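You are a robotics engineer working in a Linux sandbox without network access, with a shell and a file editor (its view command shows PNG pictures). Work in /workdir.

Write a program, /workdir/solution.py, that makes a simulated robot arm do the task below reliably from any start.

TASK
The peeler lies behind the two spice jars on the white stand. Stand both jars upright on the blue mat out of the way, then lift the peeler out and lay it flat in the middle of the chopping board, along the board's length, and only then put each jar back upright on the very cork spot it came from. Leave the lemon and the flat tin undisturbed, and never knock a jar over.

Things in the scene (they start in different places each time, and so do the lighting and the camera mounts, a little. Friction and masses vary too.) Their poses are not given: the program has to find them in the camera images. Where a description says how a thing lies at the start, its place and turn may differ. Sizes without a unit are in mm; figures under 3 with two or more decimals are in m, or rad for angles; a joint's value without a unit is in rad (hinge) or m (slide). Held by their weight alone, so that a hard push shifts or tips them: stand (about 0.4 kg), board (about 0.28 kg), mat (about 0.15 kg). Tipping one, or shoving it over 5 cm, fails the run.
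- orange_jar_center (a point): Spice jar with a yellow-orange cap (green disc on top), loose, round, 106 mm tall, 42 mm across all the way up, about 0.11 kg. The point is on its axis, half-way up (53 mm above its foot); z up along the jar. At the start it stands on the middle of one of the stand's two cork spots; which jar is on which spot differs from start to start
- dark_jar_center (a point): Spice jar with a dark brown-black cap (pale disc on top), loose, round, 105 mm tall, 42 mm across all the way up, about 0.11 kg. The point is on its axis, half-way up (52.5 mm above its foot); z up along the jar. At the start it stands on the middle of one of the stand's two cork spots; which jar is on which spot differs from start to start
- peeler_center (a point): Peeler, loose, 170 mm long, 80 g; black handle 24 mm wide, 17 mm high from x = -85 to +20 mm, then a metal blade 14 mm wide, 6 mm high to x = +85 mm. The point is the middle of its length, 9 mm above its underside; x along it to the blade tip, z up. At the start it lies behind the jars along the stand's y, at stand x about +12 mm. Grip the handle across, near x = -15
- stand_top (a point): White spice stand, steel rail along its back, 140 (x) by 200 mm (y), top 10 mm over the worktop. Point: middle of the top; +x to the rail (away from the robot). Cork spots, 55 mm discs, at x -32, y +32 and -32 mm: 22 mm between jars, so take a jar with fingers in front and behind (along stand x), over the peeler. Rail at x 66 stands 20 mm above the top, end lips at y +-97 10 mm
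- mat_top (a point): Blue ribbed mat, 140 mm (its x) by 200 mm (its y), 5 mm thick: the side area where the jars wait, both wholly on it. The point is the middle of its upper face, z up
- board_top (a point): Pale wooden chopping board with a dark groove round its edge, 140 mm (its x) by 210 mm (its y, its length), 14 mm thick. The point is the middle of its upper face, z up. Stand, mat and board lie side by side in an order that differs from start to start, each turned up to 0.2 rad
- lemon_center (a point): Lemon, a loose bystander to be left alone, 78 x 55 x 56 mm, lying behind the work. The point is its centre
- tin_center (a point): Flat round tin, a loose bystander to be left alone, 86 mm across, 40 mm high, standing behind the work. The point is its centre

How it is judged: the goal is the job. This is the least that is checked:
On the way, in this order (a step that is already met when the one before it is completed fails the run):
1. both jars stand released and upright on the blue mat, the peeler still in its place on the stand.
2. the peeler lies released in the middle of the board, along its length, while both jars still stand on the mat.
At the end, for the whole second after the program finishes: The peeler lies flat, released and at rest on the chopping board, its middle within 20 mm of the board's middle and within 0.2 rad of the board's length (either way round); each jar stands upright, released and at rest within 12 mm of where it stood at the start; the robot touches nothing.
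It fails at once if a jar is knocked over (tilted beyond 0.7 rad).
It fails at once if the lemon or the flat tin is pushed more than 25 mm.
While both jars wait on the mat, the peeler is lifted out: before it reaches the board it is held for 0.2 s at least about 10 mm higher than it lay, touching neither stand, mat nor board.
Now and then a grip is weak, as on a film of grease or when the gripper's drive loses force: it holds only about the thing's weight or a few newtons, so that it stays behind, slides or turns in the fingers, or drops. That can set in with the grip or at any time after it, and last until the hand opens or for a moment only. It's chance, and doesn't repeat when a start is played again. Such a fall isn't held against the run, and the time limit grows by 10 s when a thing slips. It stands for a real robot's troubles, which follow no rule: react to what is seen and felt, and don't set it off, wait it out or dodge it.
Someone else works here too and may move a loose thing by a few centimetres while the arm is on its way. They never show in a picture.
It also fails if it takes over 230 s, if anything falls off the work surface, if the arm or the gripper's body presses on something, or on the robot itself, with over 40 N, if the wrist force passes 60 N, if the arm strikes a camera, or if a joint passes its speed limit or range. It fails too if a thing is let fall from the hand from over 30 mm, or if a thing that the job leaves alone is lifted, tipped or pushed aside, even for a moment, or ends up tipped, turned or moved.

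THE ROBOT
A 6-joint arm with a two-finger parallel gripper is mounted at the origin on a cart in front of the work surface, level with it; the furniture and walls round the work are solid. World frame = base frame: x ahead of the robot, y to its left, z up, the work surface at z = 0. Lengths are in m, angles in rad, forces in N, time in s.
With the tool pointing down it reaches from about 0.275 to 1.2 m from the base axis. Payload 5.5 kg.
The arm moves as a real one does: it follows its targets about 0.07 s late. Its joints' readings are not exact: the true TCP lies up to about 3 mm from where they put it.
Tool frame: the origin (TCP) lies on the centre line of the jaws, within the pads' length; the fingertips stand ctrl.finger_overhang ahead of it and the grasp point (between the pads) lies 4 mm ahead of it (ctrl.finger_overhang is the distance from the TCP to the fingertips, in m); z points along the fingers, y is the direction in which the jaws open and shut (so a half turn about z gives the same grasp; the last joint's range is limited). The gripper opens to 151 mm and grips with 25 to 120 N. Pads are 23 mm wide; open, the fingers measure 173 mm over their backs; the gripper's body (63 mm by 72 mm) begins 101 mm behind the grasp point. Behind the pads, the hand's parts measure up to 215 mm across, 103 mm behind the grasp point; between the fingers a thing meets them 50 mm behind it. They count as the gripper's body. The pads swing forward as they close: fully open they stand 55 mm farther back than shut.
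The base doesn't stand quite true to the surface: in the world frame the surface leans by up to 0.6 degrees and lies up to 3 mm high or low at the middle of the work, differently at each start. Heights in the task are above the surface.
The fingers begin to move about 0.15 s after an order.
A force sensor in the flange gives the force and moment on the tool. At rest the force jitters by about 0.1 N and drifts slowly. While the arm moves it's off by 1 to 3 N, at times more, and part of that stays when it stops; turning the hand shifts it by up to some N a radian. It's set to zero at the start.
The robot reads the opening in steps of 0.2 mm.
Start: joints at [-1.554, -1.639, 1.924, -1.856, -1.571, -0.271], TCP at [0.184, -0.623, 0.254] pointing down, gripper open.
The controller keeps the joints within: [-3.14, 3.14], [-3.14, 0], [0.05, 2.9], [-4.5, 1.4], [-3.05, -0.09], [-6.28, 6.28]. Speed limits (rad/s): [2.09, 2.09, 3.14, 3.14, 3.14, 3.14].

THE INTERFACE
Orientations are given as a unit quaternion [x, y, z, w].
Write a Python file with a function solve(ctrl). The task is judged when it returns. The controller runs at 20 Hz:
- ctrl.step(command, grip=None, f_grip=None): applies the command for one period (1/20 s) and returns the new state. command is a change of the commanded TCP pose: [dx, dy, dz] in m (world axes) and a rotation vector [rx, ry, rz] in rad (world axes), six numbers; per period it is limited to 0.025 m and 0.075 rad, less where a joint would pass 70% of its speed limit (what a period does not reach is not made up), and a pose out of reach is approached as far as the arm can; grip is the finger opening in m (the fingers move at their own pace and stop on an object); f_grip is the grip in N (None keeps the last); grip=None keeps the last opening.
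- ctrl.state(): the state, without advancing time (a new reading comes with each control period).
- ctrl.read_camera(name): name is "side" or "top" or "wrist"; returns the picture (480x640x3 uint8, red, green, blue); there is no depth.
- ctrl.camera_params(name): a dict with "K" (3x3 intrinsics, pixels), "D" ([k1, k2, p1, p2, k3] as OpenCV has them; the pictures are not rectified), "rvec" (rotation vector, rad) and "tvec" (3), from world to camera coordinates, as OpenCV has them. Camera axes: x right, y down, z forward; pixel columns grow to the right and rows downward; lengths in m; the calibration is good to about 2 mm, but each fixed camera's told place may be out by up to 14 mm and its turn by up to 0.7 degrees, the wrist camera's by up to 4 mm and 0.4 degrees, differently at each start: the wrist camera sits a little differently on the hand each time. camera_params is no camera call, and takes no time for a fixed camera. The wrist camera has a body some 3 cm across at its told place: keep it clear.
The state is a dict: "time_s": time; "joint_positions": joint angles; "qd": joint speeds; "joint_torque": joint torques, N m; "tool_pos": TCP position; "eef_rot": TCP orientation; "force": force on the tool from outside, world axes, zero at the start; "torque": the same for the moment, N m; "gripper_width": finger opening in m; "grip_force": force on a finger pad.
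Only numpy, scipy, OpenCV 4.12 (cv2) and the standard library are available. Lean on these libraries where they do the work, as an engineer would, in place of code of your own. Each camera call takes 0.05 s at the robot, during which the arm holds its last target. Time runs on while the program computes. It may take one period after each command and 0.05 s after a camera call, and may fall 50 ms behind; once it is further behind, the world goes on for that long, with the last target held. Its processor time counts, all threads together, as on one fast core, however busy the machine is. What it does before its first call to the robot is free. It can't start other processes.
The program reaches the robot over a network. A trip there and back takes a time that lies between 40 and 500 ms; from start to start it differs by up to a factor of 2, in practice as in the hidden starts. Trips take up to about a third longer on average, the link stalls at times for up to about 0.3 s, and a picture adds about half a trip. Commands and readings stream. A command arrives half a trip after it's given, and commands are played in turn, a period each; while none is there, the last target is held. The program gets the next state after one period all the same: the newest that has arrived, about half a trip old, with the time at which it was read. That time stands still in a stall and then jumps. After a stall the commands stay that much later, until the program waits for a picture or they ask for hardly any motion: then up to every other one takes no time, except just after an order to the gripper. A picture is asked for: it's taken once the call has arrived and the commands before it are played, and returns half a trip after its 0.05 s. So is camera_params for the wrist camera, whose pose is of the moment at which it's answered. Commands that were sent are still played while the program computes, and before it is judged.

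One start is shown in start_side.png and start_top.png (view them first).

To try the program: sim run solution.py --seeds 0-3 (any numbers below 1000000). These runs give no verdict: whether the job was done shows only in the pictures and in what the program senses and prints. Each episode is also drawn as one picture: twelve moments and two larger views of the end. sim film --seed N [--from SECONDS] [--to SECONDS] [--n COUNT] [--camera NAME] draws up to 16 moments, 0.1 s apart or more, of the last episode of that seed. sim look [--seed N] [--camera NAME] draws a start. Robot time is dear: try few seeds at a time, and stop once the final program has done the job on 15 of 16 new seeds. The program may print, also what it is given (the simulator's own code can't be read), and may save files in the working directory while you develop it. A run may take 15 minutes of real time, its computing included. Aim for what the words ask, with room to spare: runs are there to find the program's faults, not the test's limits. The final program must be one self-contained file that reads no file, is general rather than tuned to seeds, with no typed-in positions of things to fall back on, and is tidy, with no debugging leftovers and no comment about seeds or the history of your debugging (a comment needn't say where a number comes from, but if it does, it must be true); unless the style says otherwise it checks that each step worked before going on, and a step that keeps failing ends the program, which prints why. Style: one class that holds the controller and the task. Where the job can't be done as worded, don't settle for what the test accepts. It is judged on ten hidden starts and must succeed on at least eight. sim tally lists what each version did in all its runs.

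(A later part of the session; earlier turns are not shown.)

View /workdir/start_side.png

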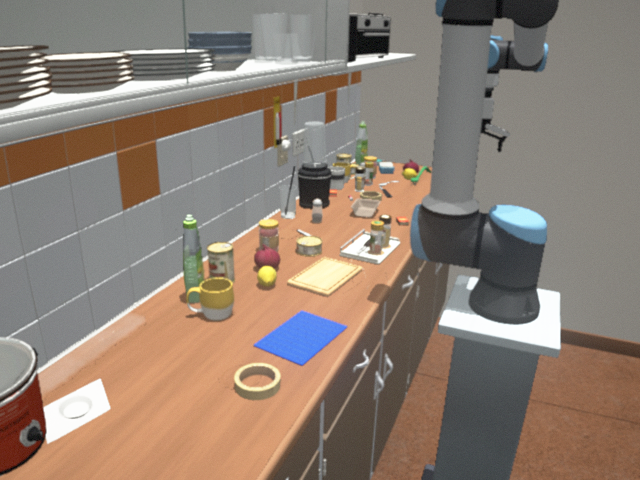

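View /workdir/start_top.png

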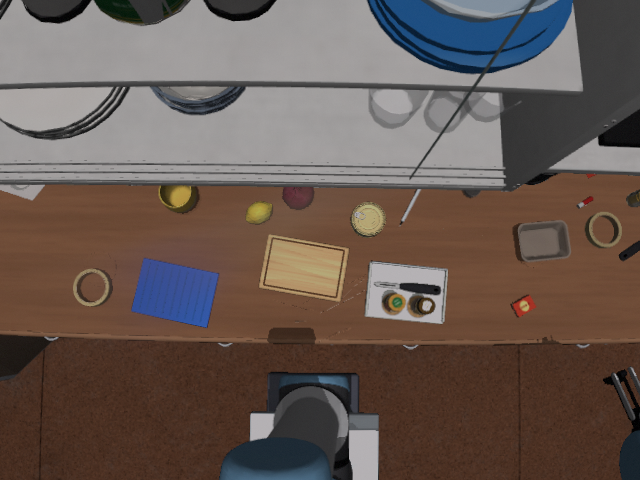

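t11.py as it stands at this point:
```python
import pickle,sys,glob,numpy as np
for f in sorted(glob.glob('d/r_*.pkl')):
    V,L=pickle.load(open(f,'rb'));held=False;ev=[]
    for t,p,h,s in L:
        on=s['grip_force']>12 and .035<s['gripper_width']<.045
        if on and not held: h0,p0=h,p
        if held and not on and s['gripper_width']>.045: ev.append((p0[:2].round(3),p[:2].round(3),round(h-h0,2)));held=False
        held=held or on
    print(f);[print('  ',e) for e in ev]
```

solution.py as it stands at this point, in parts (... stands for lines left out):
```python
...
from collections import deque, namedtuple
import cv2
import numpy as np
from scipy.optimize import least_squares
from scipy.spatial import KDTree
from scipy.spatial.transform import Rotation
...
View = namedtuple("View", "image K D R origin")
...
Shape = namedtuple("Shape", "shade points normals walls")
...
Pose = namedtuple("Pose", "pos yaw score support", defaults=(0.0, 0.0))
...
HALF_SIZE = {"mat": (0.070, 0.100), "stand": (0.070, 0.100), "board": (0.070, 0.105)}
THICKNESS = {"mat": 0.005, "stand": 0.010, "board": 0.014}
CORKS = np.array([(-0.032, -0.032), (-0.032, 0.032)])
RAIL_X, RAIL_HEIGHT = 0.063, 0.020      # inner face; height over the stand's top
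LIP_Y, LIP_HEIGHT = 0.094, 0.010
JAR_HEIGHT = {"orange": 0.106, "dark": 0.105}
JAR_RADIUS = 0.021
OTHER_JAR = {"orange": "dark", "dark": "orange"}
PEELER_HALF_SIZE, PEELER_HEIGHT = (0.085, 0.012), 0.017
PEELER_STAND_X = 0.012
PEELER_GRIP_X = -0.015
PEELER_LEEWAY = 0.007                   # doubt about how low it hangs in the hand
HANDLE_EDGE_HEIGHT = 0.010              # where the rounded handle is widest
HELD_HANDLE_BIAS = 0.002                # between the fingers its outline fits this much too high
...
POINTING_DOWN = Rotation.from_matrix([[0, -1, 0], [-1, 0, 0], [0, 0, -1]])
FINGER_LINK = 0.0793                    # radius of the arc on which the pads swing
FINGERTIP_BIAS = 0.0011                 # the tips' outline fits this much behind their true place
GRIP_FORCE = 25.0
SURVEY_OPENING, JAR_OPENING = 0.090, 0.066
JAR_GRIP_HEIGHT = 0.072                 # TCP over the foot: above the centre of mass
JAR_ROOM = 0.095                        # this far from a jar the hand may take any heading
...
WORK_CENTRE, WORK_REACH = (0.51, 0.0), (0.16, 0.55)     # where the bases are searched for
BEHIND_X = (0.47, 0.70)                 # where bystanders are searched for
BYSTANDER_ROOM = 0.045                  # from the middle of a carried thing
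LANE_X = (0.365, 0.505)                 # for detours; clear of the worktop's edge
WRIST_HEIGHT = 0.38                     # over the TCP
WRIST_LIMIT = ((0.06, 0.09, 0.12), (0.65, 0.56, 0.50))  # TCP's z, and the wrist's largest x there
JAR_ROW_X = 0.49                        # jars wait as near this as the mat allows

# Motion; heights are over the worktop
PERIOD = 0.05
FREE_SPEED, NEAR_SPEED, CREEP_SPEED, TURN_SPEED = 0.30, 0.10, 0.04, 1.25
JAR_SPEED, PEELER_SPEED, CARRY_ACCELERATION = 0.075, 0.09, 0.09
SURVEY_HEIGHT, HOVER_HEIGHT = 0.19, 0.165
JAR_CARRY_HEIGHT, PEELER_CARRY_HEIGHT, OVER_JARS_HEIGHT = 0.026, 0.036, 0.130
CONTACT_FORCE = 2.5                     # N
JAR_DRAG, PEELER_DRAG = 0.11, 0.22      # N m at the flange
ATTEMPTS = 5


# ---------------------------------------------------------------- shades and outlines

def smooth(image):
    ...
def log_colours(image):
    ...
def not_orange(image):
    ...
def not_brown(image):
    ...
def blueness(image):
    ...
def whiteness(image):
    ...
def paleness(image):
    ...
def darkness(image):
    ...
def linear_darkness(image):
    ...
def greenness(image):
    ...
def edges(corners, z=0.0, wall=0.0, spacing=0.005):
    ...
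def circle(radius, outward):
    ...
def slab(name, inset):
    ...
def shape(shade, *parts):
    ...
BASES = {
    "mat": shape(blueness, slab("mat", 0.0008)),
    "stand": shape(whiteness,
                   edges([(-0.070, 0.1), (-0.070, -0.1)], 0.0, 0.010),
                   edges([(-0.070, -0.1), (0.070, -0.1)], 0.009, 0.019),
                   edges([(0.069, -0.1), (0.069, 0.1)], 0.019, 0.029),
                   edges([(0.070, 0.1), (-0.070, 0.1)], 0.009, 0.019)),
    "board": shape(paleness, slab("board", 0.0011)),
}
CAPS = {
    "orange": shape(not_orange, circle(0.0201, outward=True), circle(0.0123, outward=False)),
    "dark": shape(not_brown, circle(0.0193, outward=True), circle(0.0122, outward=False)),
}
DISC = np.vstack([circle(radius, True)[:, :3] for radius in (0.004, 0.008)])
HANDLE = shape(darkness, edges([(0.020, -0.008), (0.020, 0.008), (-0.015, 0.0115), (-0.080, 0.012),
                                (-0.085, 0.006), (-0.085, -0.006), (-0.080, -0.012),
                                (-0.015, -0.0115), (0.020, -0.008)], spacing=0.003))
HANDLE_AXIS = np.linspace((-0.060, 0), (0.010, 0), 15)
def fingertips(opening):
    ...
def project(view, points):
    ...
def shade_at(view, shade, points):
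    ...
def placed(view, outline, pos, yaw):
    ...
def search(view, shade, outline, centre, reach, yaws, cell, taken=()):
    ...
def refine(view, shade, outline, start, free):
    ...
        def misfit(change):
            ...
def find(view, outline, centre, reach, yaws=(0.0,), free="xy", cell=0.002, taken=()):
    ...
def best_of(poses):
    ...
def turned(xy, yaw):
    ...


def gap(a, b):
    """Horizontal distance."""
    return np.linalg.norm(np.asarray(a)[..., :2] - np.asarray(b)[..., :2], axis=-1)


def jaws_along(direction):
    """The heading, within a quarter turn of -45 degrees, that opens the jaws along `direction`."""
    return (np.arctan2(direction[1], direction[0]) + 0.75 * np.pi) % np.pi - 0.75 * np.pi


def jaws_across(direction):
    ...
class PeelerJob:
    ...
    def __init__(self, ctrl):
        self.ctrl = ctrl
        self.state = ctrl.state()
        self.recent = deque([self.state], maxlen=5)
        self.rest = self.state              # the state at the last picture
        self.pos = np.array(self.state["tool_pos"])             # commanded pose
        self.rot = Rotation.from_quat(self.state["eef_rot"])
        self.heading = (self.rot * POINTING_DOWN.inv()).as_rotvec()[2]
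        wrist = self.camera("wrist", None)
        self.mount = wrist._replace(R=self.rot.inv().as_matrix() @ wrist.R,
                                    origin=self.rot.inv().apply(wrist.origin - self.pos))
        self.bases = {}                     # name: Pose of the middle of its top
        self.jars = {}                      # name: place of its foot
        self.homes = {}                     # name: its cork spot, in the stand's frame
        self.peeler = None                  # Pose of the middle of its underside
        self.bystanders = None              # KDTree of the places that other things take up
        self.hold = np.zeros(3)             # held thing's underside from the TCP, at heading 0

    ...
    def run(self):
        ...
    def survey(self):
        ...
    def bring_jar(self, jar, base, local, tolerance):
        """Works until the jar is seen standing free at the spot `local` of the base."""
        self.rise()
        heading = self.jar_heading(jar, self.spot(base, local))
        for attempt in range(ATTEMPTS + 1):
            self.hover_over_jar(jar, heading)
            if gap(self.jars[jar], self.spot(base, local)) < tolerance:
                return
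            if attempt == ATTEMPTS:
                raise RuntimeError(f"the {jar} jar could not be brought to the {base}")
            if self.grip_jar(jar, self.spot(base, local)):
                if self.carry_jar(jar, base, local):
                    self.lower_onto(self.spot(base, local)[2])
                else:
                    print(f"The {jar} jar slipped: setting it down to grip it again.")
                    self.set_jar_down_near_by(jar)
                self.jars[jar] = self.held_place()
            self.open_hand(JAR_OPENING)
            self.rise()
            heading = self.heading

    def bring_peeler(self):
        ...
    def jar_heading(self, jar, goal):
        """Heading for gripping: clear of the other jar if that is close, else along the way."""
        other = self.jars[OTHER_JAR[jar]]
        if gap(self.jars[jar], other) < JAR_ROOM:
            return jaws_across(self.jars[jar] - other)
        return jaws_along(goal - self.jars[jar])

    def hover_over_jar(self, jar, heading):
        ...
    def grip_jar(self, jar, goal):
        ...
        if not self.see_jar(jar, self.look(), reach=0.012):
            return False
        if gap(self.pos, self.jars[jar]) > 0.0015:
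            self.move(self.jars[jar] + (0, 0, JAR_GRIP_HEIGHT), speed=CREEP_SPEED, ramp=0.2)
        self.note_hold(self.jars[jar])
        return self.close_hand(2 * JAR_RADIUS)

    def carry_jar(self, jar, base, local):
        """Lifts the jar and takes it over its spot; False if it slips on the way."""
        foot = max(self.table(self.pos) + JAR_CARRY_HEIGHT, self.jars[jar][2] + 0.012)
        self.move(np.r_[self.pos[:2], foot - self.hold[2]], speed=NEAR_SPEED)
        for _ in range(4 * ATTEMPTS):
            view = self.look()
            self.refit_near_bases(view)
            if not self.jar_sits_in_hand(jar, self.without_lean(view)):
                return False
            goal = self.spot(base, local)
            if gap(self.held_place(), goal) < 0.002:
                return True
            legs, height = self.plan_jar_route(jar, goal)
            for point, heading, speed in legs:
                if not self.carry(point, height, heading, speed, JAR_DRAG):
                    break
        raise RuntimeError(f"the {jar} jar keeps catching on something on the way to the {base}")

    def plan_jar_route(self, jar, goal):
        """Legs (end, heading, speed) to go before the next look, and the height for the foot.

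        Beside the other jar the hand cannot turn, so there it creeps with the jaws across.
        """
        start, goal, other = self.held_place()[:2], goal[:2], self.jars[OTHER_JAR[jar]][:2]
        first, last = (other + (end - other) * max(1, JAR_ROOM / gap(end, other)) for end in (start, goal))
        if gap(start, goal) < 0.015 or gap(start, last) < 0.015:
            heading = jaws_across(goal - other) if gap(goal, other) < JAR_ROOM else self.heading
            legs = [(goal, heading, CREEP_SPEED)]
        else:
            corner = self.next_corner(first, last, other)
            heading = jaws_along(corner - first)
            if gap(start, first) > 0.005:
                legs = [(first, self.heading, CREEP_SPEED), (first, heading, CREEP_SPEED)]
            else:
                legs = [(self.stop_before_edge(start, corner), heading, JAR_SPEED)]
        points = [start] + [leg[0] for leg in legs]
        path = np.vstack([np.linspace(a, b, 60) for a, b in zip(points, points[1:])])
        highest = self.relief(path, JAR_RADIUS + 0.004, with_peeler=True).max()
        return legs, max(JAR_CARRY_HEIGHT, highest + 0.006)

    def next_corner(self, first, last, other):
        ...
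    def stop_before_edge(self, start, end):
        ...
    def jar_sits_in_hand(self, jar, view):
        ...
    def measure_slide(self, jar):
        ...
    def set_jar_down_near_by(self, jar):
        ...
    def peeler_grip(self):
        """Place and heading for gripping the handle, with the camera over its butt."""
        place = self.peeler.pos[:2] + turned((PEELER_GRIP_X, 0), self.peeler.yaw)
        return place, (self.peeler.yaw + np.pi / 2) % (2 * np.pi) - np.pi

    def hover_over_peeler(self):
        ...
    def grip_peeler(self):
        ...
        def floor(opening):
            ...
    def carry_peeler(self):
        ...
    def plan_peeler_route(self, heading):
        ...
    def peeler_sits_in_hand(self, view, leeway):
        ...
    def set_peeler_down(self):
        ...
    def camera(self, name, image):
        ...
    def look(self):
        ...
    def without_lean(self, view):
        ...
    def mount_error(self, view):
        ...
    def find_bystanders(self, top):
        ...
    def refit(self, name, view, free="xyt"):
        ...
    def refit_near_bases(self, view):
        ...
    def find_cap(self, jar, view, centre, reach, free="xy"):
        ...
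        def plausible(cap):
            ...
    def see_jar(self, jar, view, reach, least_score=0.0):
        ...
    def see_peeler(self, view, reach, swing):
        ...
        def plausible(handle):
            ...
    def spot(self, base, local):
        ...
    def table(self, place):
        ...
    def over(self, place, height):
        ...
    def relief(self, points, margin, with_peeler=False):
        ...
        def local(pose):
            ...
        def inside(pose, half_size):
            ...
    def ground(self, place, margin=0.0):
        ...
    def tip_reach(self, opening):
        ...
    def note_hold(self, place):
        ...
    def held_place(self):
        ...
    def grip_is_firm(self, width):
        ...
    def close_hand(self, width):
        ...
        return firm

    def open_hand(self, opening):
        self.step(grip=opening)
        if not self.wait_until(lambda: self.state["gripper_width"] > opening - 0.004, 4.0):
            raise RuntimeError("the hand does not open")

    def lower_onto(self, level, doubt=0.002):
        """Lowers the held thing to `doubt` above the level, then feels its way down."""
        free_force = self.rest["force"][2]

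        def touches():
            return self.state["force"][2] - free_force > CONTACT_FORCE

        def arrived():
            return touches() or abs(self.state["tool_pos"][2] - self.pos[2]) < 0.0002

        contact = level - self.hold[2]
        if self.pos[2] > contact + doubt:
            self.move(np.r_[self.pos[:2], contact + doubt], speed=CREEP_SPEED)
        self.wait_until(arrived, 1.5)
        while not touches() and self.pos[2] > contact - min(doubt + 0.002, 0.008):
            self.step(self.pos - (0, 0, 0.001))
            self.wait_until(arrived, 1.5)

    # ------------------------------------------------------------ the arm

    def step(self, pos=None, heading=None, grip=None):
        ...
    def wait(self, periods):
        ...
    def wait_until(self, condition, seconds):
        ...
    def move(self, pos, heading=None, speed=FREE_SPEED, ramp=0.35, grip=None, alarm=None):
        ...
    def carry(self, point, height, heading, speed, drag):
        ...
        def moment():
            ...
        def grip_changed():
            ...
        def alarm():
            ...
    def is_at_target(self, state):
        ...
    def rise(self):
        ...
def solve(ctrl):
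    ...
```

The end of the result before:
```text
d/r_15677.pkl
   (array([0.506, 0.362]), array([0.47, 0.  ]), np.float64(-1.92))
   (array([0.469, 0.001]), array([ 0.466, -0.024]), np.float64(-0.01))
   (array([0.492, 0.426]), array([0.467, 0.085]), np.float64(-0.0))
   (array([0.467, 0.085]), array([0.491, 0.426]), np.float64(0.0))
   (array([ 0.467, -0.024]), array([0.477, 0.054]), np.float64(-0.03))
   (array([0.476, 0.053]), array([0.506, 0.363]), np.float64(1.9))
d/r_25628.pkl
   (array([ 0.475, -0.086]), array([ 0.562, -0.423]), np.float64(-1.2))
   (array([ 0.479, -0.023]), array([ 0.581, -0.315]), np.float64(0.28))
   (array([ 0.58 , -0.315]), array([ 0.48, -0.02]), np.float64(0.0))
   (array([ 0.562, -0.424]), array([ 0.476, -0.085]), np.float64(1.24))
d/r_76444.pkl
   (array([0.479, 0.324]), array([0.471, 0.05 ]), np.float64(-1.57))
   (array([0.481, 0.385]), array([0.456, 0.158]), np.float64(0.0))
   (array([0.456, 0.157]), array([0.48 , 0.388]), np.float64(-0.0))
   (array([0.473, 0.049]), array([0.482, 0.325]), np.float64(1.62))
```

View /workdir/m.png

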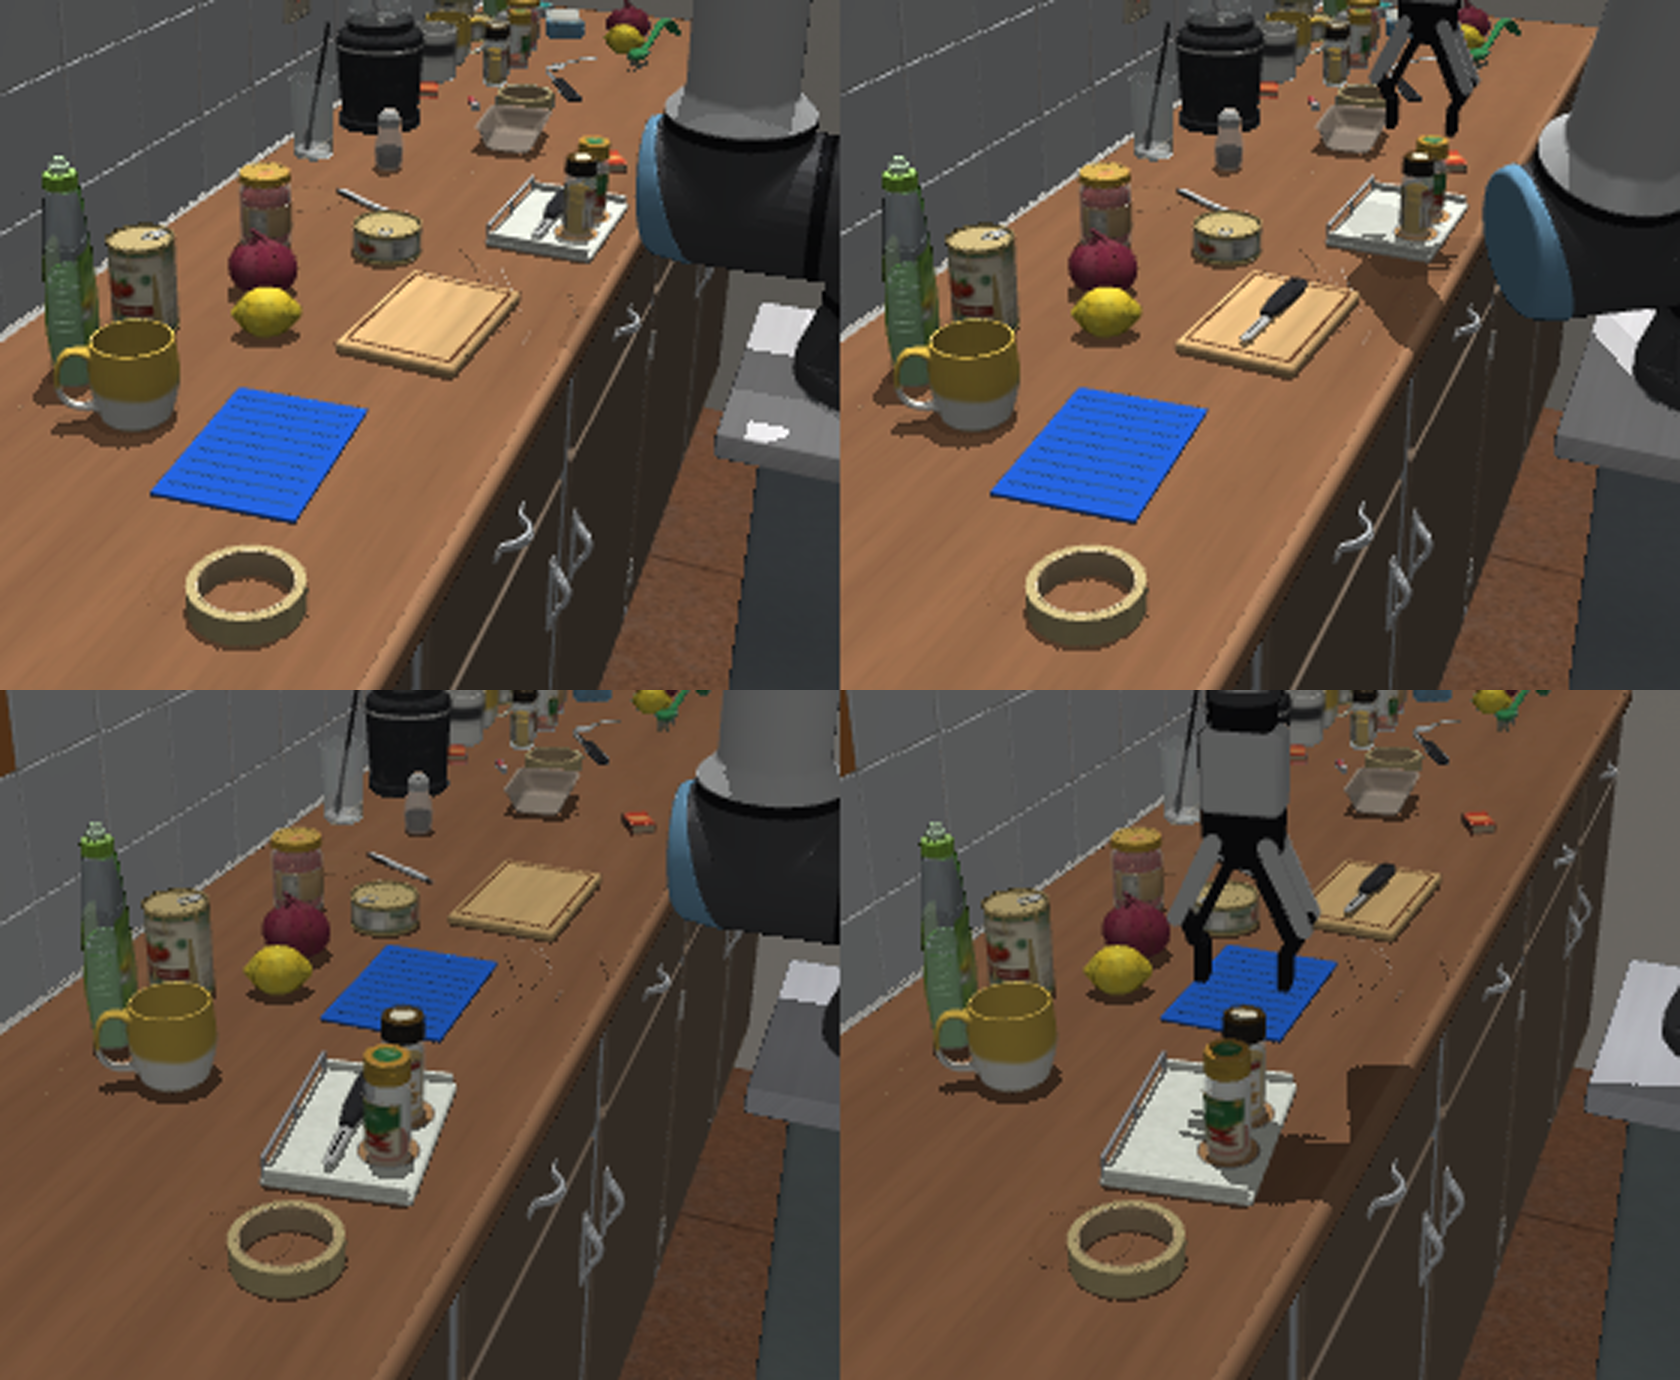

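```bash
cd /workdir; cp solution.py v18.py; python3 - <<'E'
s=open('solution.py').read()
def rep(a,b,n=1):
    global s
    assert s.count(a)==n,(a,s.count(a)); s=s.replace(a,b)
rep('''        self.peeler = None  ''','''        self.spins = dict.fromkeys(CAPS, 0.0)   # name: how far it has been turned about its axis
        self.peeler = None  ''')
rep('''                if self.carry_jar(jar, base, local):
''','''                unturned = wrapped(self.heading - self.spins[jar])
                if self.carry_jar(jar, base, local, unturned if base == "stand" else None):
''')
rep('''                self.jars[jar] = self.held_place()
''','''                self.jars[jar] = self.held_place()
                self.spins[jar] = self.heading - unturned
''')
rep('''        """Heading for gripping: clear of the other jar if that is close, else along the way."""
''','''        """Heading for gripping: clear of the other jar if that is close, else along the way.

        Where the other jar fixes the heading at the goal, the grip is what undoes the jar's spin.
        """
''')
rep('''        return jaws_along(goal - self.jars[jar])
''','''        if gap(goal, other) < JAR_ROOM:
            return wrapped(jaws_across(goal - other) + self.spins[jar])
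        return jaws_along(goal - self.jars[jar])
''')
rep('''    def carry_jar(self, jar, base, local):
        """Lifts the jar and takes it over its spot; False if it slips on the way."""
''','''    def carry_jar(self, jar, base, local, wanted_heading):
        """Lifts the jar and takes it over its spot; False if it slips on the way."""
''')
rep('''            goal = self.spot(base, local)
            if gap(self.held_place(), goal) < 0.002:
                return True
            legs, height = self.plan_jar_route(jar, goal)
''','''            goal, other = self.spot(base, local), self.jars[OTHER_JAR[jar]]
            final_heading = self.heading if wanted_heading is None else wanted_heading
            if gap(goal, other) < JAR_ROOM:
                final_heading = jaws_across(goal - other)
            if gap(self.held_place(), goal) < 0.002 and abs(final_heading - self.heading) < 0.06:
                return True
            legs, height = self.plan_jar_route(jar, goal, final_heading)
''')
rep("def plan_jar_route(self, jar, goal):","def plan_jar_route(self, jar, goal, final_heading):")
rep('''            heading = jaws_across(goal - other) if gap(goal, other) < JAR_ROOM else self.heading
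            legs = [(goal, heading, CREEP_SPEED)]
''','''            legs = [(goal, final_heading, CREEP_SPEED)]
''')
rep('''def jaws_along''','''def wrapped(angle):
    return (angle + np.pi) % (2 * np.pi) - np.pi


def jaws_along''')
rep("(self.peeler.yaw + np.pi / 2) % (2 * np.pi) - np.pi","wrapped(self.peeler.yaw - np.pi / 2)")
open('solution.py','w').write(s)
E
rm d/r_*; cat solution.py devtail.py > dev.py; sim run dev.py --seeds 101 | grep -v drawn; (cat solution.py devtail.py slip.py; echo 'PLAN=[(.1,9999),(9,6),(9,8),(.1,5),(.15,9999)]') > devslip.py; sim run devslip.py --seeds 5 | grep -v drawn; python3 t11.py; sim tally | tail -2
```

```text
seed 101: ran (154.28 s, 4.66 s of it while the program computed)
  peaks (forces smoothed over 0.04 s; joint_speed as a share of its limit): {'wrist_N': 11.99, 'joint_speed': 0.51}
  printed:
    The peeler lies 0.1 mm and 0.00 rad off the board's middle.
    The orange jar stands 3.0 mm from the middle of its cork spot.
    The dark jar stands 1.7 mm from the middle of its cork spot.
    Done after 153 s.
    d/r_97199 order ['stand', 'board', 'mat'] alarms 0 looks 41
    jar err mm [3.0, 1.7] peeler 0.9 -0.007
1 run
seed 5: ran (156.23 s, 6.11 s of it while the program computed)
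  peaks (forces smoothed over 0.04 s; joint_speed as a share of its limit): {'wrist_N': 17.41, 'joint_speed': 0.48}
  printed:
    The dark jar slipped: setting it down to grip it again.
    The peeler lies 0.7 mm and 0.01 rad off the board's middle.
    The orange jar slipped: setting it down to grip it again.
    The dark jar slipped: setting it down to grip it again.
    The orange jar stands 1.1 mm from the middle of its cork spot.
    The dark jar stands 3.0 mm from the middle of its cork spot.
    Done after 155 s.
    d/r_52265 order ['stand', 'mat', 'board'] alarms 1 looks 50
    jar err mm [1.1, 3.0] peeler 0.7 -0.011
1 run
d/r_52265.pkl
   (array([ 0.407, -0.155]), array([ 0.428, -0.042]), np.float64(-1.89))
   (array([ 0.432, -0.043]), array([0.504, 0.132]), np.float64(0.0))
   (array([ 0.401, -0.22 ]), array([0.49 , 0.023]), np.float64(-0.34))
   (array([0.49 , 0.023]), array([ 0.46 , -0.058]), np.float64(-0.0))
   (array([ 0.463, -0.058]), array([ 0.401, -0.219]), np.float64(0.34))
   (array([0.504, 0.131]), array([ 0.434, -0.056]), np.float64(0.03))
   (array([ 0.434, -0.055]), array([ 0.405, -0.156]), np.float64(1.84))
d/r_97199.pkl
   (array([ 0.394, -0.243]), array([0.504, 0.414]), np.float64(-1.76))
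   (array([ 0.395, -0.309]), array([0.513, 0.304]), np.float64(-0.06))
   (array([0.513, 0.305]), array([ 0.397, -0.311]), np.float64(0.09))
   (array([0.502, 0.414]), array([ 0.398, -0.246]), np.float64(1.75))
version 20, devslip.py: 1 runs, on seeds 5; peak wrist force 17 N, highest fall 14 mm, largest shift of a thing to be left alone 3 mm
The program as it stands hasn't run.
```

```bash
cd /workdir; sim tally | tail -4; md5sum solution.py; sim run solution.py --seeds 500-507 | tee fin1.txt | grep -v drawn; sim tally | tail -1
```

```text
version 18, solution.py: 16 runs, on seeds 400-415; peak wrist force 16 N, highest fall 0 mm, largest shift of a thing to be left alone 12 mm
version 19, dev.py: 1 runs, on seeds 101; peak wrist force 12 N, highest fall 0 mm, largest shift of a thing to be left alone 4 mm
version 20, devslip.py: 1 runs, on seeds 5; peak wrist force 17 N, highest fall 14 mm, largest shift of a thing to be left alone 3 mm
The program as it stands hasn't run.
83a7a87ae2ae2b5ae80f02d5ef009f06  solution.py
seed 500: ran (138.13 s, 4.08 s of it while the program computed)
  peaks (forces smoothed over 0.04 s; joint_speed as a share of its limit): {'wrist_N': 10.41, 'joint_speed': 0.47}; upsets: ['mat was moved 22 mm at 4.8 s']
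  printed:
    The peeler lies 0.3 mm and 0.01 rad off the board's middle.
    The orange jar stands 1.3 mm from the middle of its cork spot.
    The dark jar stands 1.7 mm from the middle of its cork spot.
    Done after 136 s.
seed 501: ran (155.52 s, 4.56 s of it while the program computed)
  peaks (forces smoothed over 0.04 s; joint_speed as a share of its limit): {'wrist_N': 9.03, 'joint_speed': 0.39}
  printed:
    The peeler lies 2.5 mm and 0.01 rad off the board's middle.
    The orange jar stands 1.7 mm from the middle of its cork spot.
    The dark jar stands 2.2 mm from the middle of its cork spot.
    Done after 154 s.
seed 502: ran (126.04 s, 3.65 s of it while the program computed)
  peaks (forces smoothed over 0.04 s; joint_speed as a share of its limit): {'wrist_N': 15.77, 'joint_speed': 0.45}; upsets: ['mat was moved 20 mm at 7.4 s']
  printed:
    The peeler lies 1.9 mm and 0.01 rad off the board's middle.
    The orange jar stands 2.1 mm from the middle of its cork spot.
    The dark jar stands 3.1 mm from the middle of its cork spot.
    Done after 124 s.
seed 503: ran (129.56 s, 3.86 s of it while the program computed)
  peaks (forces smoothed over 0.04 s; joint_speed as a share of its limit): {'wrist_N': 8.9, 'joint_speed': 0.55}
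  printed:
    The peeler lies 1.3 mm and 0.01 rad off the board's middle.
    The orange jar stands 0.6 mm from the middle of its cork spot.
    The dark jar stands 0.5 mm from the middle of its cork spot.
    Done after 128 s.
seed 504: ran (126.89 s, 4.14 s of it while the program computed)
  peaks (forces smoothed over 0.04 s; joint_speed as a share of its limit): {'wrist_N': 14.42, 'joint_speed': 0.51}
  printed:
    The peeler lies 1.7 mm and 0.00 rad off the board's middle.
    The orange jar stands 1.5 mm from the middle of its cork spot.
    The dark jar stands 0.8 mm from the middle of its cork spot.
    Done after 125 s.
seed 505: ran (126.64 s, 3.91 s of it while the program computed)
  peaks (forces smoothed over 0.04 s; joint_speed as a share of its limit): {'wrist_N': 14.6, 'joint_speed': 0.38}
  printed:
    The peeler lies 0.6 mm and 0.00 rad off the board's middle.
    The orange jar stands 1.8 mm from the middle of its cork spot.
    The dark jar stands 1.3 mm from the middle of its cork spot.
    Done after 125 s.
seed 506: ran (132.74 s, 4.15 s of it while the program computed)
  peaks (forces smoothed over 0.04 s; joint_speed as a share of its limit): {'wrist_N': 22.23, 'joint_speed': 0.56}; upsets: ['mat was moved 34 mm at 6.5 s']
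  printed:
    The peeler lies 1.0 mm and 0.00 rad off the board's middle.
    The orange jar stands 3.0 mm from the middle of its cork spot.
    The dark jar stands 1.8 mm from the middle of its cork spot.
    Done after 131 s.
seed 507: ran (132.19 s, 4.28 s of it while the program computed)
  peaks (forces smoothed over 0.04 s; joint_speed as a share of its limit): {'wrist_N': 13.23, 'joint_speed': 0.46}
  printed:
    The peeler lies 2.0 mm and 0.00 rad off the board's middle.
    The orange jar stands 2.1 mm from the middle of its cork spot.
    The dark jar stands 1.5 mm from the middle of its cork spot.
    Done after 131 s.
8 run
version 21, solution.py as it stands: 8 runs, on seeds 500-507; peak wrist force 22 N, highest fall 0 mm, largest shift of a thing to be left alone 8 mm
```

```bash
cd /workdir; cat > cmp.py <<'E'
import subprocess,sys,cv2,numpy as np
def film(*a): return cv2.imread(subprocess.run(['sim','film',*map(str,a)],capture_output=True,text=True).stdout.split()[-1])
t=[]
for s in sys.argv[1:]:
    end=film('--seed',s,'--camera','wrist','--n',2)[:,600:];g=film('--seed',s,'--camera','wrist','--from',8,'--to',14,'--n',16);h,w=g.shape[0]//4,g.shape[1]//4
    e=cv2.resize(end,(w,h),interpolation=cv2.INTER_AREA).astype('f');k=np.argmin([np.abs(g[i//4*h:i//4*h+h,i%4*w:i%4*w+w]-e).mean() for i in range(16)]);t0=8+.4*k
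    a=film('--seed',s,'--camera','wrist','--from',round(t0,2),'--to',round(t0+.1,2),'--n',2)[:,:600]
    im=cv2.resize(np.hstack([a[60:380,200:400],end[60:380,200:400]]),None,fx=1.25,fy=1.25,interpolation=cv2.INTER_CUBIC);cv2.putText(im,f'{s} {t0:.1f}',(5,20),0,.7,(0,0,255),2);t.append(im)
cv2.imwrite('m.png',np.vstack([np.hstack(t[i:i+4]) for i in range(0,len(t),4)]))
E
python3 cmp.py $(seq 500 507)
```

View /workdir/m.png

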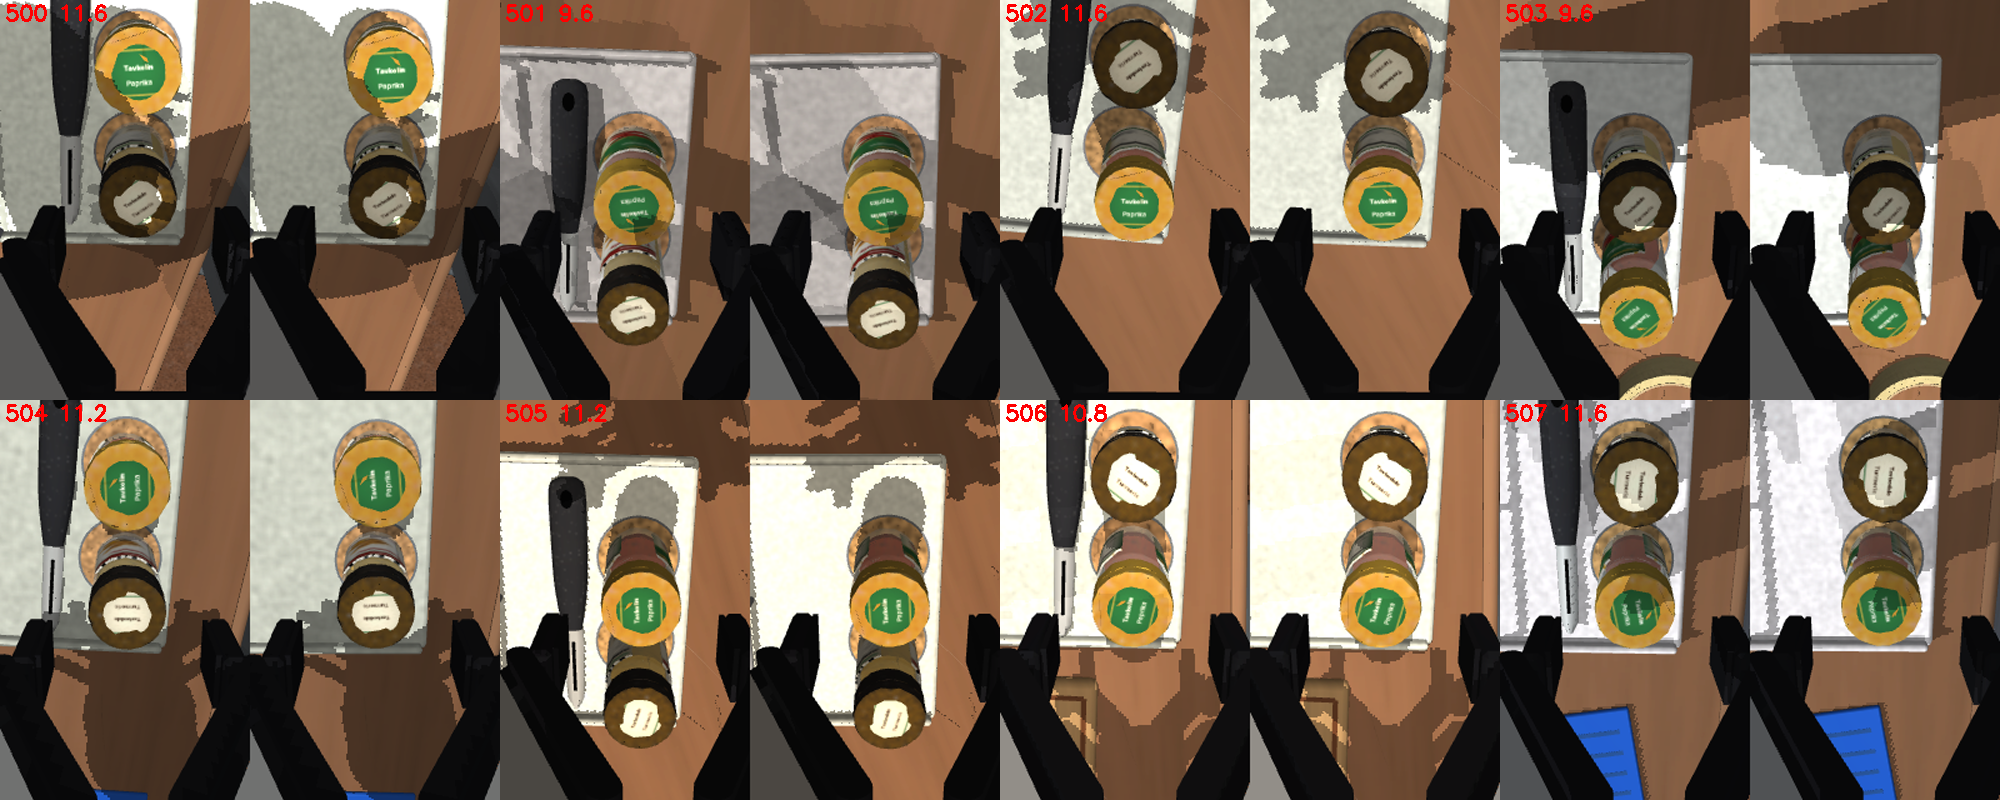

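```bash
cd /workdir; rm d/r_*; sim run dev.py --seeds 506 | grep -v drawn; python3 t11.py; f=$(ls d/r_*.txt); grep -E "lower_onto|close_hand|see_jar \['dark| carry \[" $f | cut -c1-140; python3 - <<'E'
import pickle,glob,numpy as np
V,L=pickle.load(open(glob.glob('d/r_*.pkl')[0],'rb'));last=-9
for t,p,h,s in L:
    if np.linalg.norm(s['force'])>10 and s['time_s']-last>.5: print(t,round(s['time_s'],1),s['force'].round(1),s['gripper_width']);last=s['time_s']
E
```

```text
seed 506: ran (131.77 s, 4.38 s of it while the program computed)
  peaks (forces smoothed over 0.04 s; joint_speed as a share of its limit): {'wrist_N': 20.49, 'joint_speed': 0.56}; upsets: ['mat was moved 34 mm at 6.5 s']
  printed:
    The peeler lies 1.0 mm and 0.01 rad off the board's middle.
    The orange jar stands 3.1 mm from the middle of its cork spot.
    The dark jar stands 1.2 mm from the middle of its cork spot.
    Done after 130 s.
    d/r_98855 order ['stand', 'board', 'mat'] alarms 0 looks 34
    jar err mm [3.1, 1.2] peeler 4.3 -0.01
1 run
d/r_98855.pkl
   (array([ 0.403, -0.302]), array([0.464, 0.322]), np.float64(-1.6))
   (array([ 0.399, -0.366]), array([0.466, 0.212]), np.float64(0.0))
   (array([0.467, 0.213]), array([ 0.397, -0.367]), np.float64(-0.0))
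   (array([0.464, 0.324]), array([ 0.403, -0.303]), np.float64(1.6))
   7.5 v2 see_jar ['dark'] True [ 0.3982 -0.3658  0.0123]
  11.2 v3 see_jar ['dark'] True [ 0.3983 -0.3658  0.0123]
  14.2 v4 close_hand [] True (0.040260000000000004, 25.185175531228197)
  35.0 v8 lower_onto [] None ('below expected mm', (4.0), 'F', (4.0))
  40.9 v10 see_jar ['dark'] True [ 0.3988 -0.3656  0.0123]
  42.9 v11 see_jar ['dark'] True [ 0.3997 -0.3661  0.0123]
  44.0 v11 close_hand [] True (0.039894, 25.394724905490875)
  59.6 v14 lower_onto [] None ('below expected mm', (3.0), 'F', (5.5))
  61.9 v15 see_jar ['dark'] True [0.4665 0.2127 0.0044]
  69.8 v17 close_hand [] True (0.020313, 24.599649324954953)
  79.9 v19 lower_onto [] None ('below expected mm', (-1.0), 'F', (2.7))
  84.9 v21 see_jar ['dark'] True [0.4665 0.2127 0.0044]
  87.1 v22 see_jar ['dark'] True [0.4667 0.2125 0.0044]
  88.0 v22 close_hand [] True (0.039894, 25.216582529246807)
 101.3 v25 lower_onto [] None ('below expected mm', (-2.0), 'F', (8.6))
 103.7 v26 see_jar ['dark'] True [ 0.3984 -0.368   0.0123]
 110.0 v28 close_hand [] True (0.040443, 25.0105723644063)
 127.8 v32 lower_onto [] None ('below expected mm', (-2.0), 'F', (19.1))
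 130.0 v33 see_jar ['dark'] True [ 0.3979 -0.3682  0.0123]
bring_jar 35.1 [ 0.5  3.7 13.8] 0.040260000000000004
bring_jar 59.7 [ 0.5  4.  10.6] 0.039894
bring_jar 101.4 [ 1.9  6.2 12.6] 0.039894
bring_jar 104.8 [4.2 9.6 0.3] 0.066063
close_hand 109.9 [ 0.9  3.3 10.3] 0.040443
lower_onto 127.8 [-1.1  3.2 18.2] 0.040260000000000004
```

```bash
cd /workdir; sim tally | tail -2; python3 - <<'E'
import pickle,glob,numpy as np,cv2
V,L=pickle.load(open(glob.glob('d/r_*.pkl')[0],'rb'));t=[]
for i in (10,11,12,13,14,15,21,22,23,24,25,26):
    im=cv2.resize(V[i][1]['image'][180:390,220:430,::-1],None,fx=1.5,fy=1.5);cv2.putText(im,f'v{i} {V[i][0]}',(5,20),0,.6,(0,0,255),2);t.append(im)
cv2.imwrite('m.png',np.vstack([np.hstack(t[:6]),np.hstack(t[6:])]))
E
```

View /workdir/m.png

```text
version 20, devslip.py: 1 runs, on seeds 5; peak wrist force 17 N, highest fall 14 mm, largest shift of a thing to be left alone 3 mm
version 21, solution.py as it stands: 8 runs, on seeds 500-507; peak wrist force 22 N, highest fall 0 mm, largest shift of a thing to be left alone 8 mm
```

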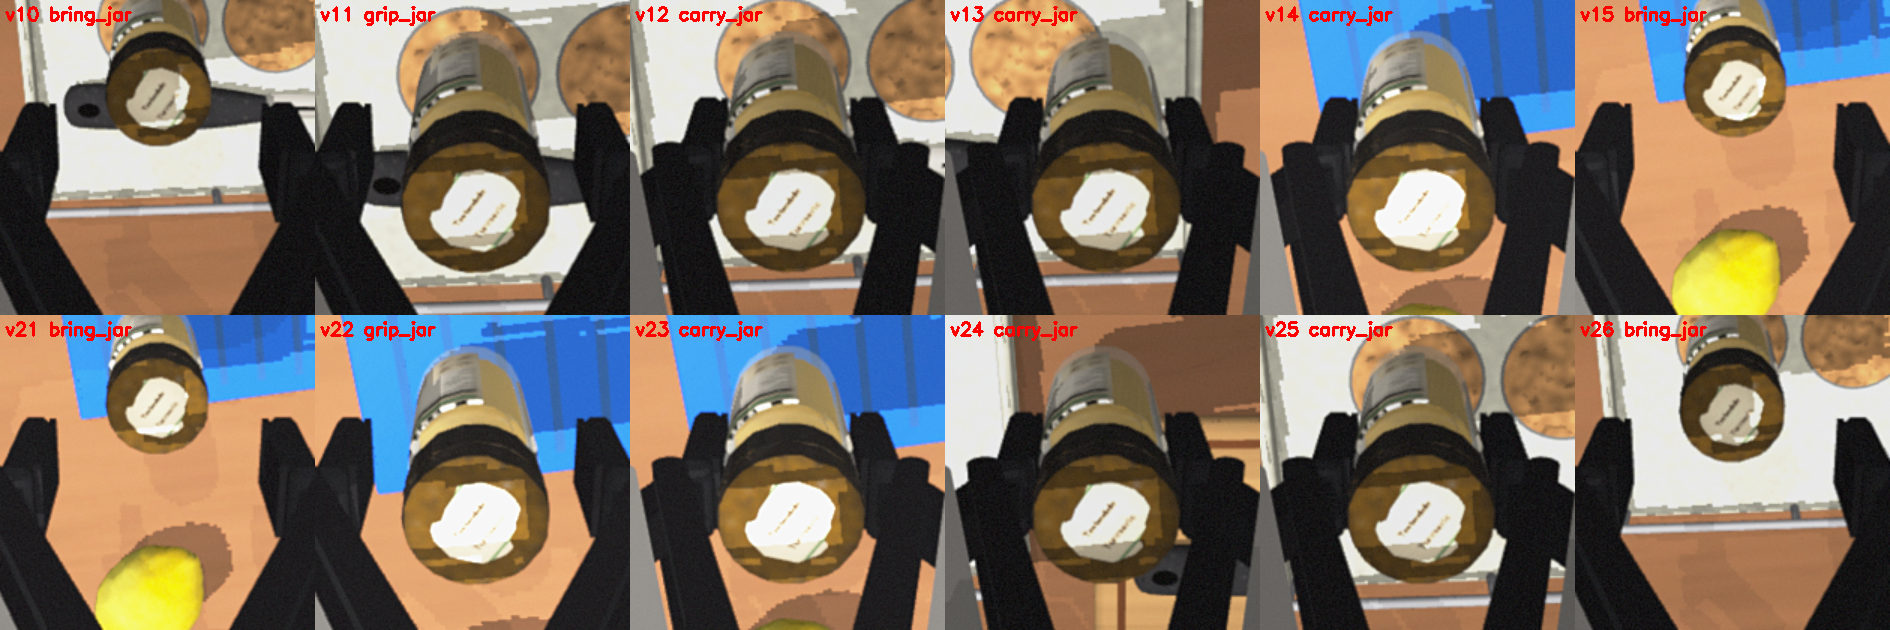

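```bash
cd /workdir; sim tally | grep "version 19"; python3 - <<'E'
s=open('solution.py').read()
def rep(a,b,n=1):
    global s
    assert s.count(a)==n,(a,s.count(a)); s=s.replace(a,b)
rep("def lower_onto(self, level, doubt=0.002):","def lower_onto(self, level, doubt=0.004):")
rep('''        def touches():
            return self.state["force"][2] - free_force > CONTACT_FORCE
''','''        def press():
            return self.state["force"][2] - free_force

        def touches():
            return press() > CONTACT_FORCE
''')
rep('''            self.wait_until(arrived, 1.5)

''','''            self.wait_until(arrived, 1.5)
        # Eases off, so that the thing does not spring from the pads as they open.
        self.wait(2)
        self.step(self.pos + (0, 0, max(0.0, press() - CONTACT_FORCE) / CONTACT_STIFFNESS))

''')
rep("CONTACT_FORCE = 2.5                     # N","CONTACT_FORCE = 2.5                     # N\nCONTACT_STIFFNESS = 13000.0             # N/m, with a thing in the hand")
open('solution.py','w').write(s)
E
sed -n '/def lower_onto/,/the arm/p' solution.py; rm d/r_*; cat solution.py devtail.py > dev.py; sim run dev.py --seeds 506 | grep -v drawn; grep lower_onto d/r_*.txt;  sim tally | tail -2
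```

```text
version 19, dev.py: 2 runs, on seeds 101,506; peak wrist force 20 N, highest fall 0 mm, largest shift of a thing to be left alone 4 mm
    def lower_onto(self, level, doubt=0.004):
        """Lowers the held thing to `doubt` above the level, then feels its way down."""
        free_force = self.rest["force"][2]

        def press():
            return self.state["force"][2] - free_force

        def touches():
            return press() > CONTACT_FORCE

        def arrived():
            return touches() or abs(self.state["tool_pos"][2] - self.pos[2]) < 0.0002

        contact = level - self.hold[2]
        if self.pos[2] > contact + doubt:
            self.move(np.r_[self.pos[:2], contact + doubt], speed=CREEP_SPEED)
        self.wait_until(arrived, 1.5)
        while not touches() and self.pos[2] > contact - min(doubt + 0.002, 0.008):
            self.step(self.pos - (0, 0, 0.001))
            self.wait_until(arrived, 1.5)
        # Eases off, so that the thing does not spring from the pads as they open.
        self.wait(2)
        self.step(self.pos + (0, 0, max(0.0, press() - CONTACT_FORCE) / CONTACT_STIFFNESS))

    # ------------------------------------------------------------ the arm
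seed 506: ran (135.85 s, 4.25 s of it while the program computed)
  peaks (forces smoothed over 0.04 s; joint_speed as a share of its limit): {'wrist_N': 12.15, 'joint_speed': 0.56}; upsets: ['mat was moved 34 mm at 6.4 s']
  printed:
    The peeler lies 1.0 mm and 0.00 rad off the board's middle.
    The orange jar stands 3.1 mm from the middle of its cork spot.
    The dark jar stands 0.8 mm from the middle of its cork spot.
    Done after 134 s.
    d/r_30397 order ['stand', 'board', 'mat'] alarms 0 looks 34
    jar err mm [3.1, 0.8] peeler 4.4 -0.008
1 run
  36.1 v8 lower_onto [] None ('below expected mm', (3.2), 'F', (12.4))
  61.6 v14 lower_onto [] None ('below expected mm', (2.3), 'F', (11.9))
  82.1 v19 lower_onto [] None ('below expected mm', (-1.4), 'F', (7.5))
 104.5 v25 lower_onto [] None ('below expected mm', (-2.8), 'F', (13.0))
 131.9 v32 lower_onto [] None ('below expected mm', (-3.5), 'F', (9.1))
version 22, dev.py: 1 runs, on seeds 506; peak wrist force 12 N, highest fall 0 mm, largest shift of a thing to be left alone 2 mm
The program as it stands hasn't run.
```

```bash
cd /workdir; md5sum solution.py; sim run solution.py --seeds 600-607 | tee fin1.txt | grep -v drawn; sim tally | tail -1
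```

```text
d012dc524375f6610dbf3def64e2b7fa  solution.py
seed 600: ran (142.78 s, 4.17 s of it while the program computed)
  peaks (forces smoothed over 0.04 s; joint_speed as a share of its limit): {'wrist_N': 5.61, 'joint_speed': 0.46}
  printed:
    The peeler lies 0.3 mm and 0.01 rad off the board's middle.
    The orange jar stands 1.2 mm from the middle of its cork spot.
    The dark jar stands 0.2 mm from the middle of its cork spot.
    Done after 141 s.
seed 601: ran (132.9 s, 3.88 s of it while the program computed)
  peaks (forces smoothed over 0.04 s; joint_speed as a share of its limit): {'wrist_N': 11.08, 'joint_speed': 0.56}
  printed:
    The peeler lies 0.7 mm and 0.00 rad off the board's middle.
    The orange jar stands 2.6 mm from the middle of its cork spot.
    The dark jar stands 0.6 mm from the middle of its cork spot.
    Done after 131 s.
seed 602: ran (147.67 s, 4.38 s of it while the program computed)
  peaks (forces smoothed over 0.04 s; joint_speed as a share of its limit): {'wrist_N': 12.7, 'joint_speed': 0.48}
  printed:
    The peeler lies 1.2 mm and 0.01 rad off the board's middle.
    The orange jar stands 1.5 mm from the middle of its cork spot.
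    The dark jar stands 1.8 mm from the middle of its cork spot.
    Done after 146 s.
seed 603: ran (156.99 s, 4.67 s of it while the program computed)
  peaks (forces smoothed over 0.04 s; joint_speed as a share of its limit): {'wrist_N': 11.25, 'joint_speed': 0.39}
  printed:
    The peeler lies 0.8 mm and 0.00 rad off the board's middle.
    The orange jar stands 1.8 mm from the middle of its cork spot.
    The dark jar stands 0.5 mm from the middle of its cork spot.
    Done after 155 s.
seed 604: ran (123.47 s, 3.99 s of it while the program computed)
  peaks (forces smoothed over 0.04 s; joint_speed as a share of its limit): {'wrist_N': 9.36, 'joint_speed': 0.39}; upsets: ['mat was moved 19 mm at 3.0 s']
  printed:
    The peeler lies 0.3 mm and 0.00 rad off the board's middle.
    The orange jar stands 2.7 mm from the middle of its cork spot.
    The dark jar stands 2.1 mm from the middle of its cork spot.
    Done after 122 s.
seed 605: ran (142.47 s, 4.33 s of it while the program computed)
  peaks (forces smoothed over 0.04 s; joint_speed as a share of its limit): {'wrist_N': 11.43, 'joint_speed': 0.38}
  printed:
    The peeler lies 0.7 mm and 0.00 rad off the board's middle.
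    The orange jar stands 0.2 mm from the middle of its cork spot.
    The dark jar stands 1.0 mm from the middle of its cork spot.
    Done after 141 s.
seed 606: ran (119.88 s, 4.33 s of it while the program computed)
  peaks (forces smoothed over 0.04 s; joint_speed as a share of its limit): {'wrist_N': 9.84, 'joint_speed': 0.39}; upsets: ['mat was moved 31 mm at 2.1 s']
  printed:
    The peeler lies 0.4 mm and 0.00 rad off the board's middle.
    The orange jar stands 0.6 mm from the middle of its cork spot.
    The dark jar stands 1.2 mm from the middle of its cork spot.
    Done after 118 s.
seed 607: ran (138.9 s, 4.13 s of it while the program computed)
  peaks (forces smoothed over 0.04 s; joint_speed as a share of its limit): {'wrist_N': 9.6, 'joint_speed': 0.53}; upsets: ['mat was moved 21 mm at 6.1 s']
  printed:
    The peeler lies 1.5 mm and 0.00 rad off the board's middle.
    The orange jar stands 2.1 mm from the middle of its cork spot.
    The dark jar stands 0.9 mm from the middle of its cork spot.
    Done after 137 s.
8 run
version 23, solution.py as it stands: 8 runs, on seeds 600-607; peak wrist force 13 N, highest fall 0 mm, largest shift of a thing to be left alone 8 mm
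```

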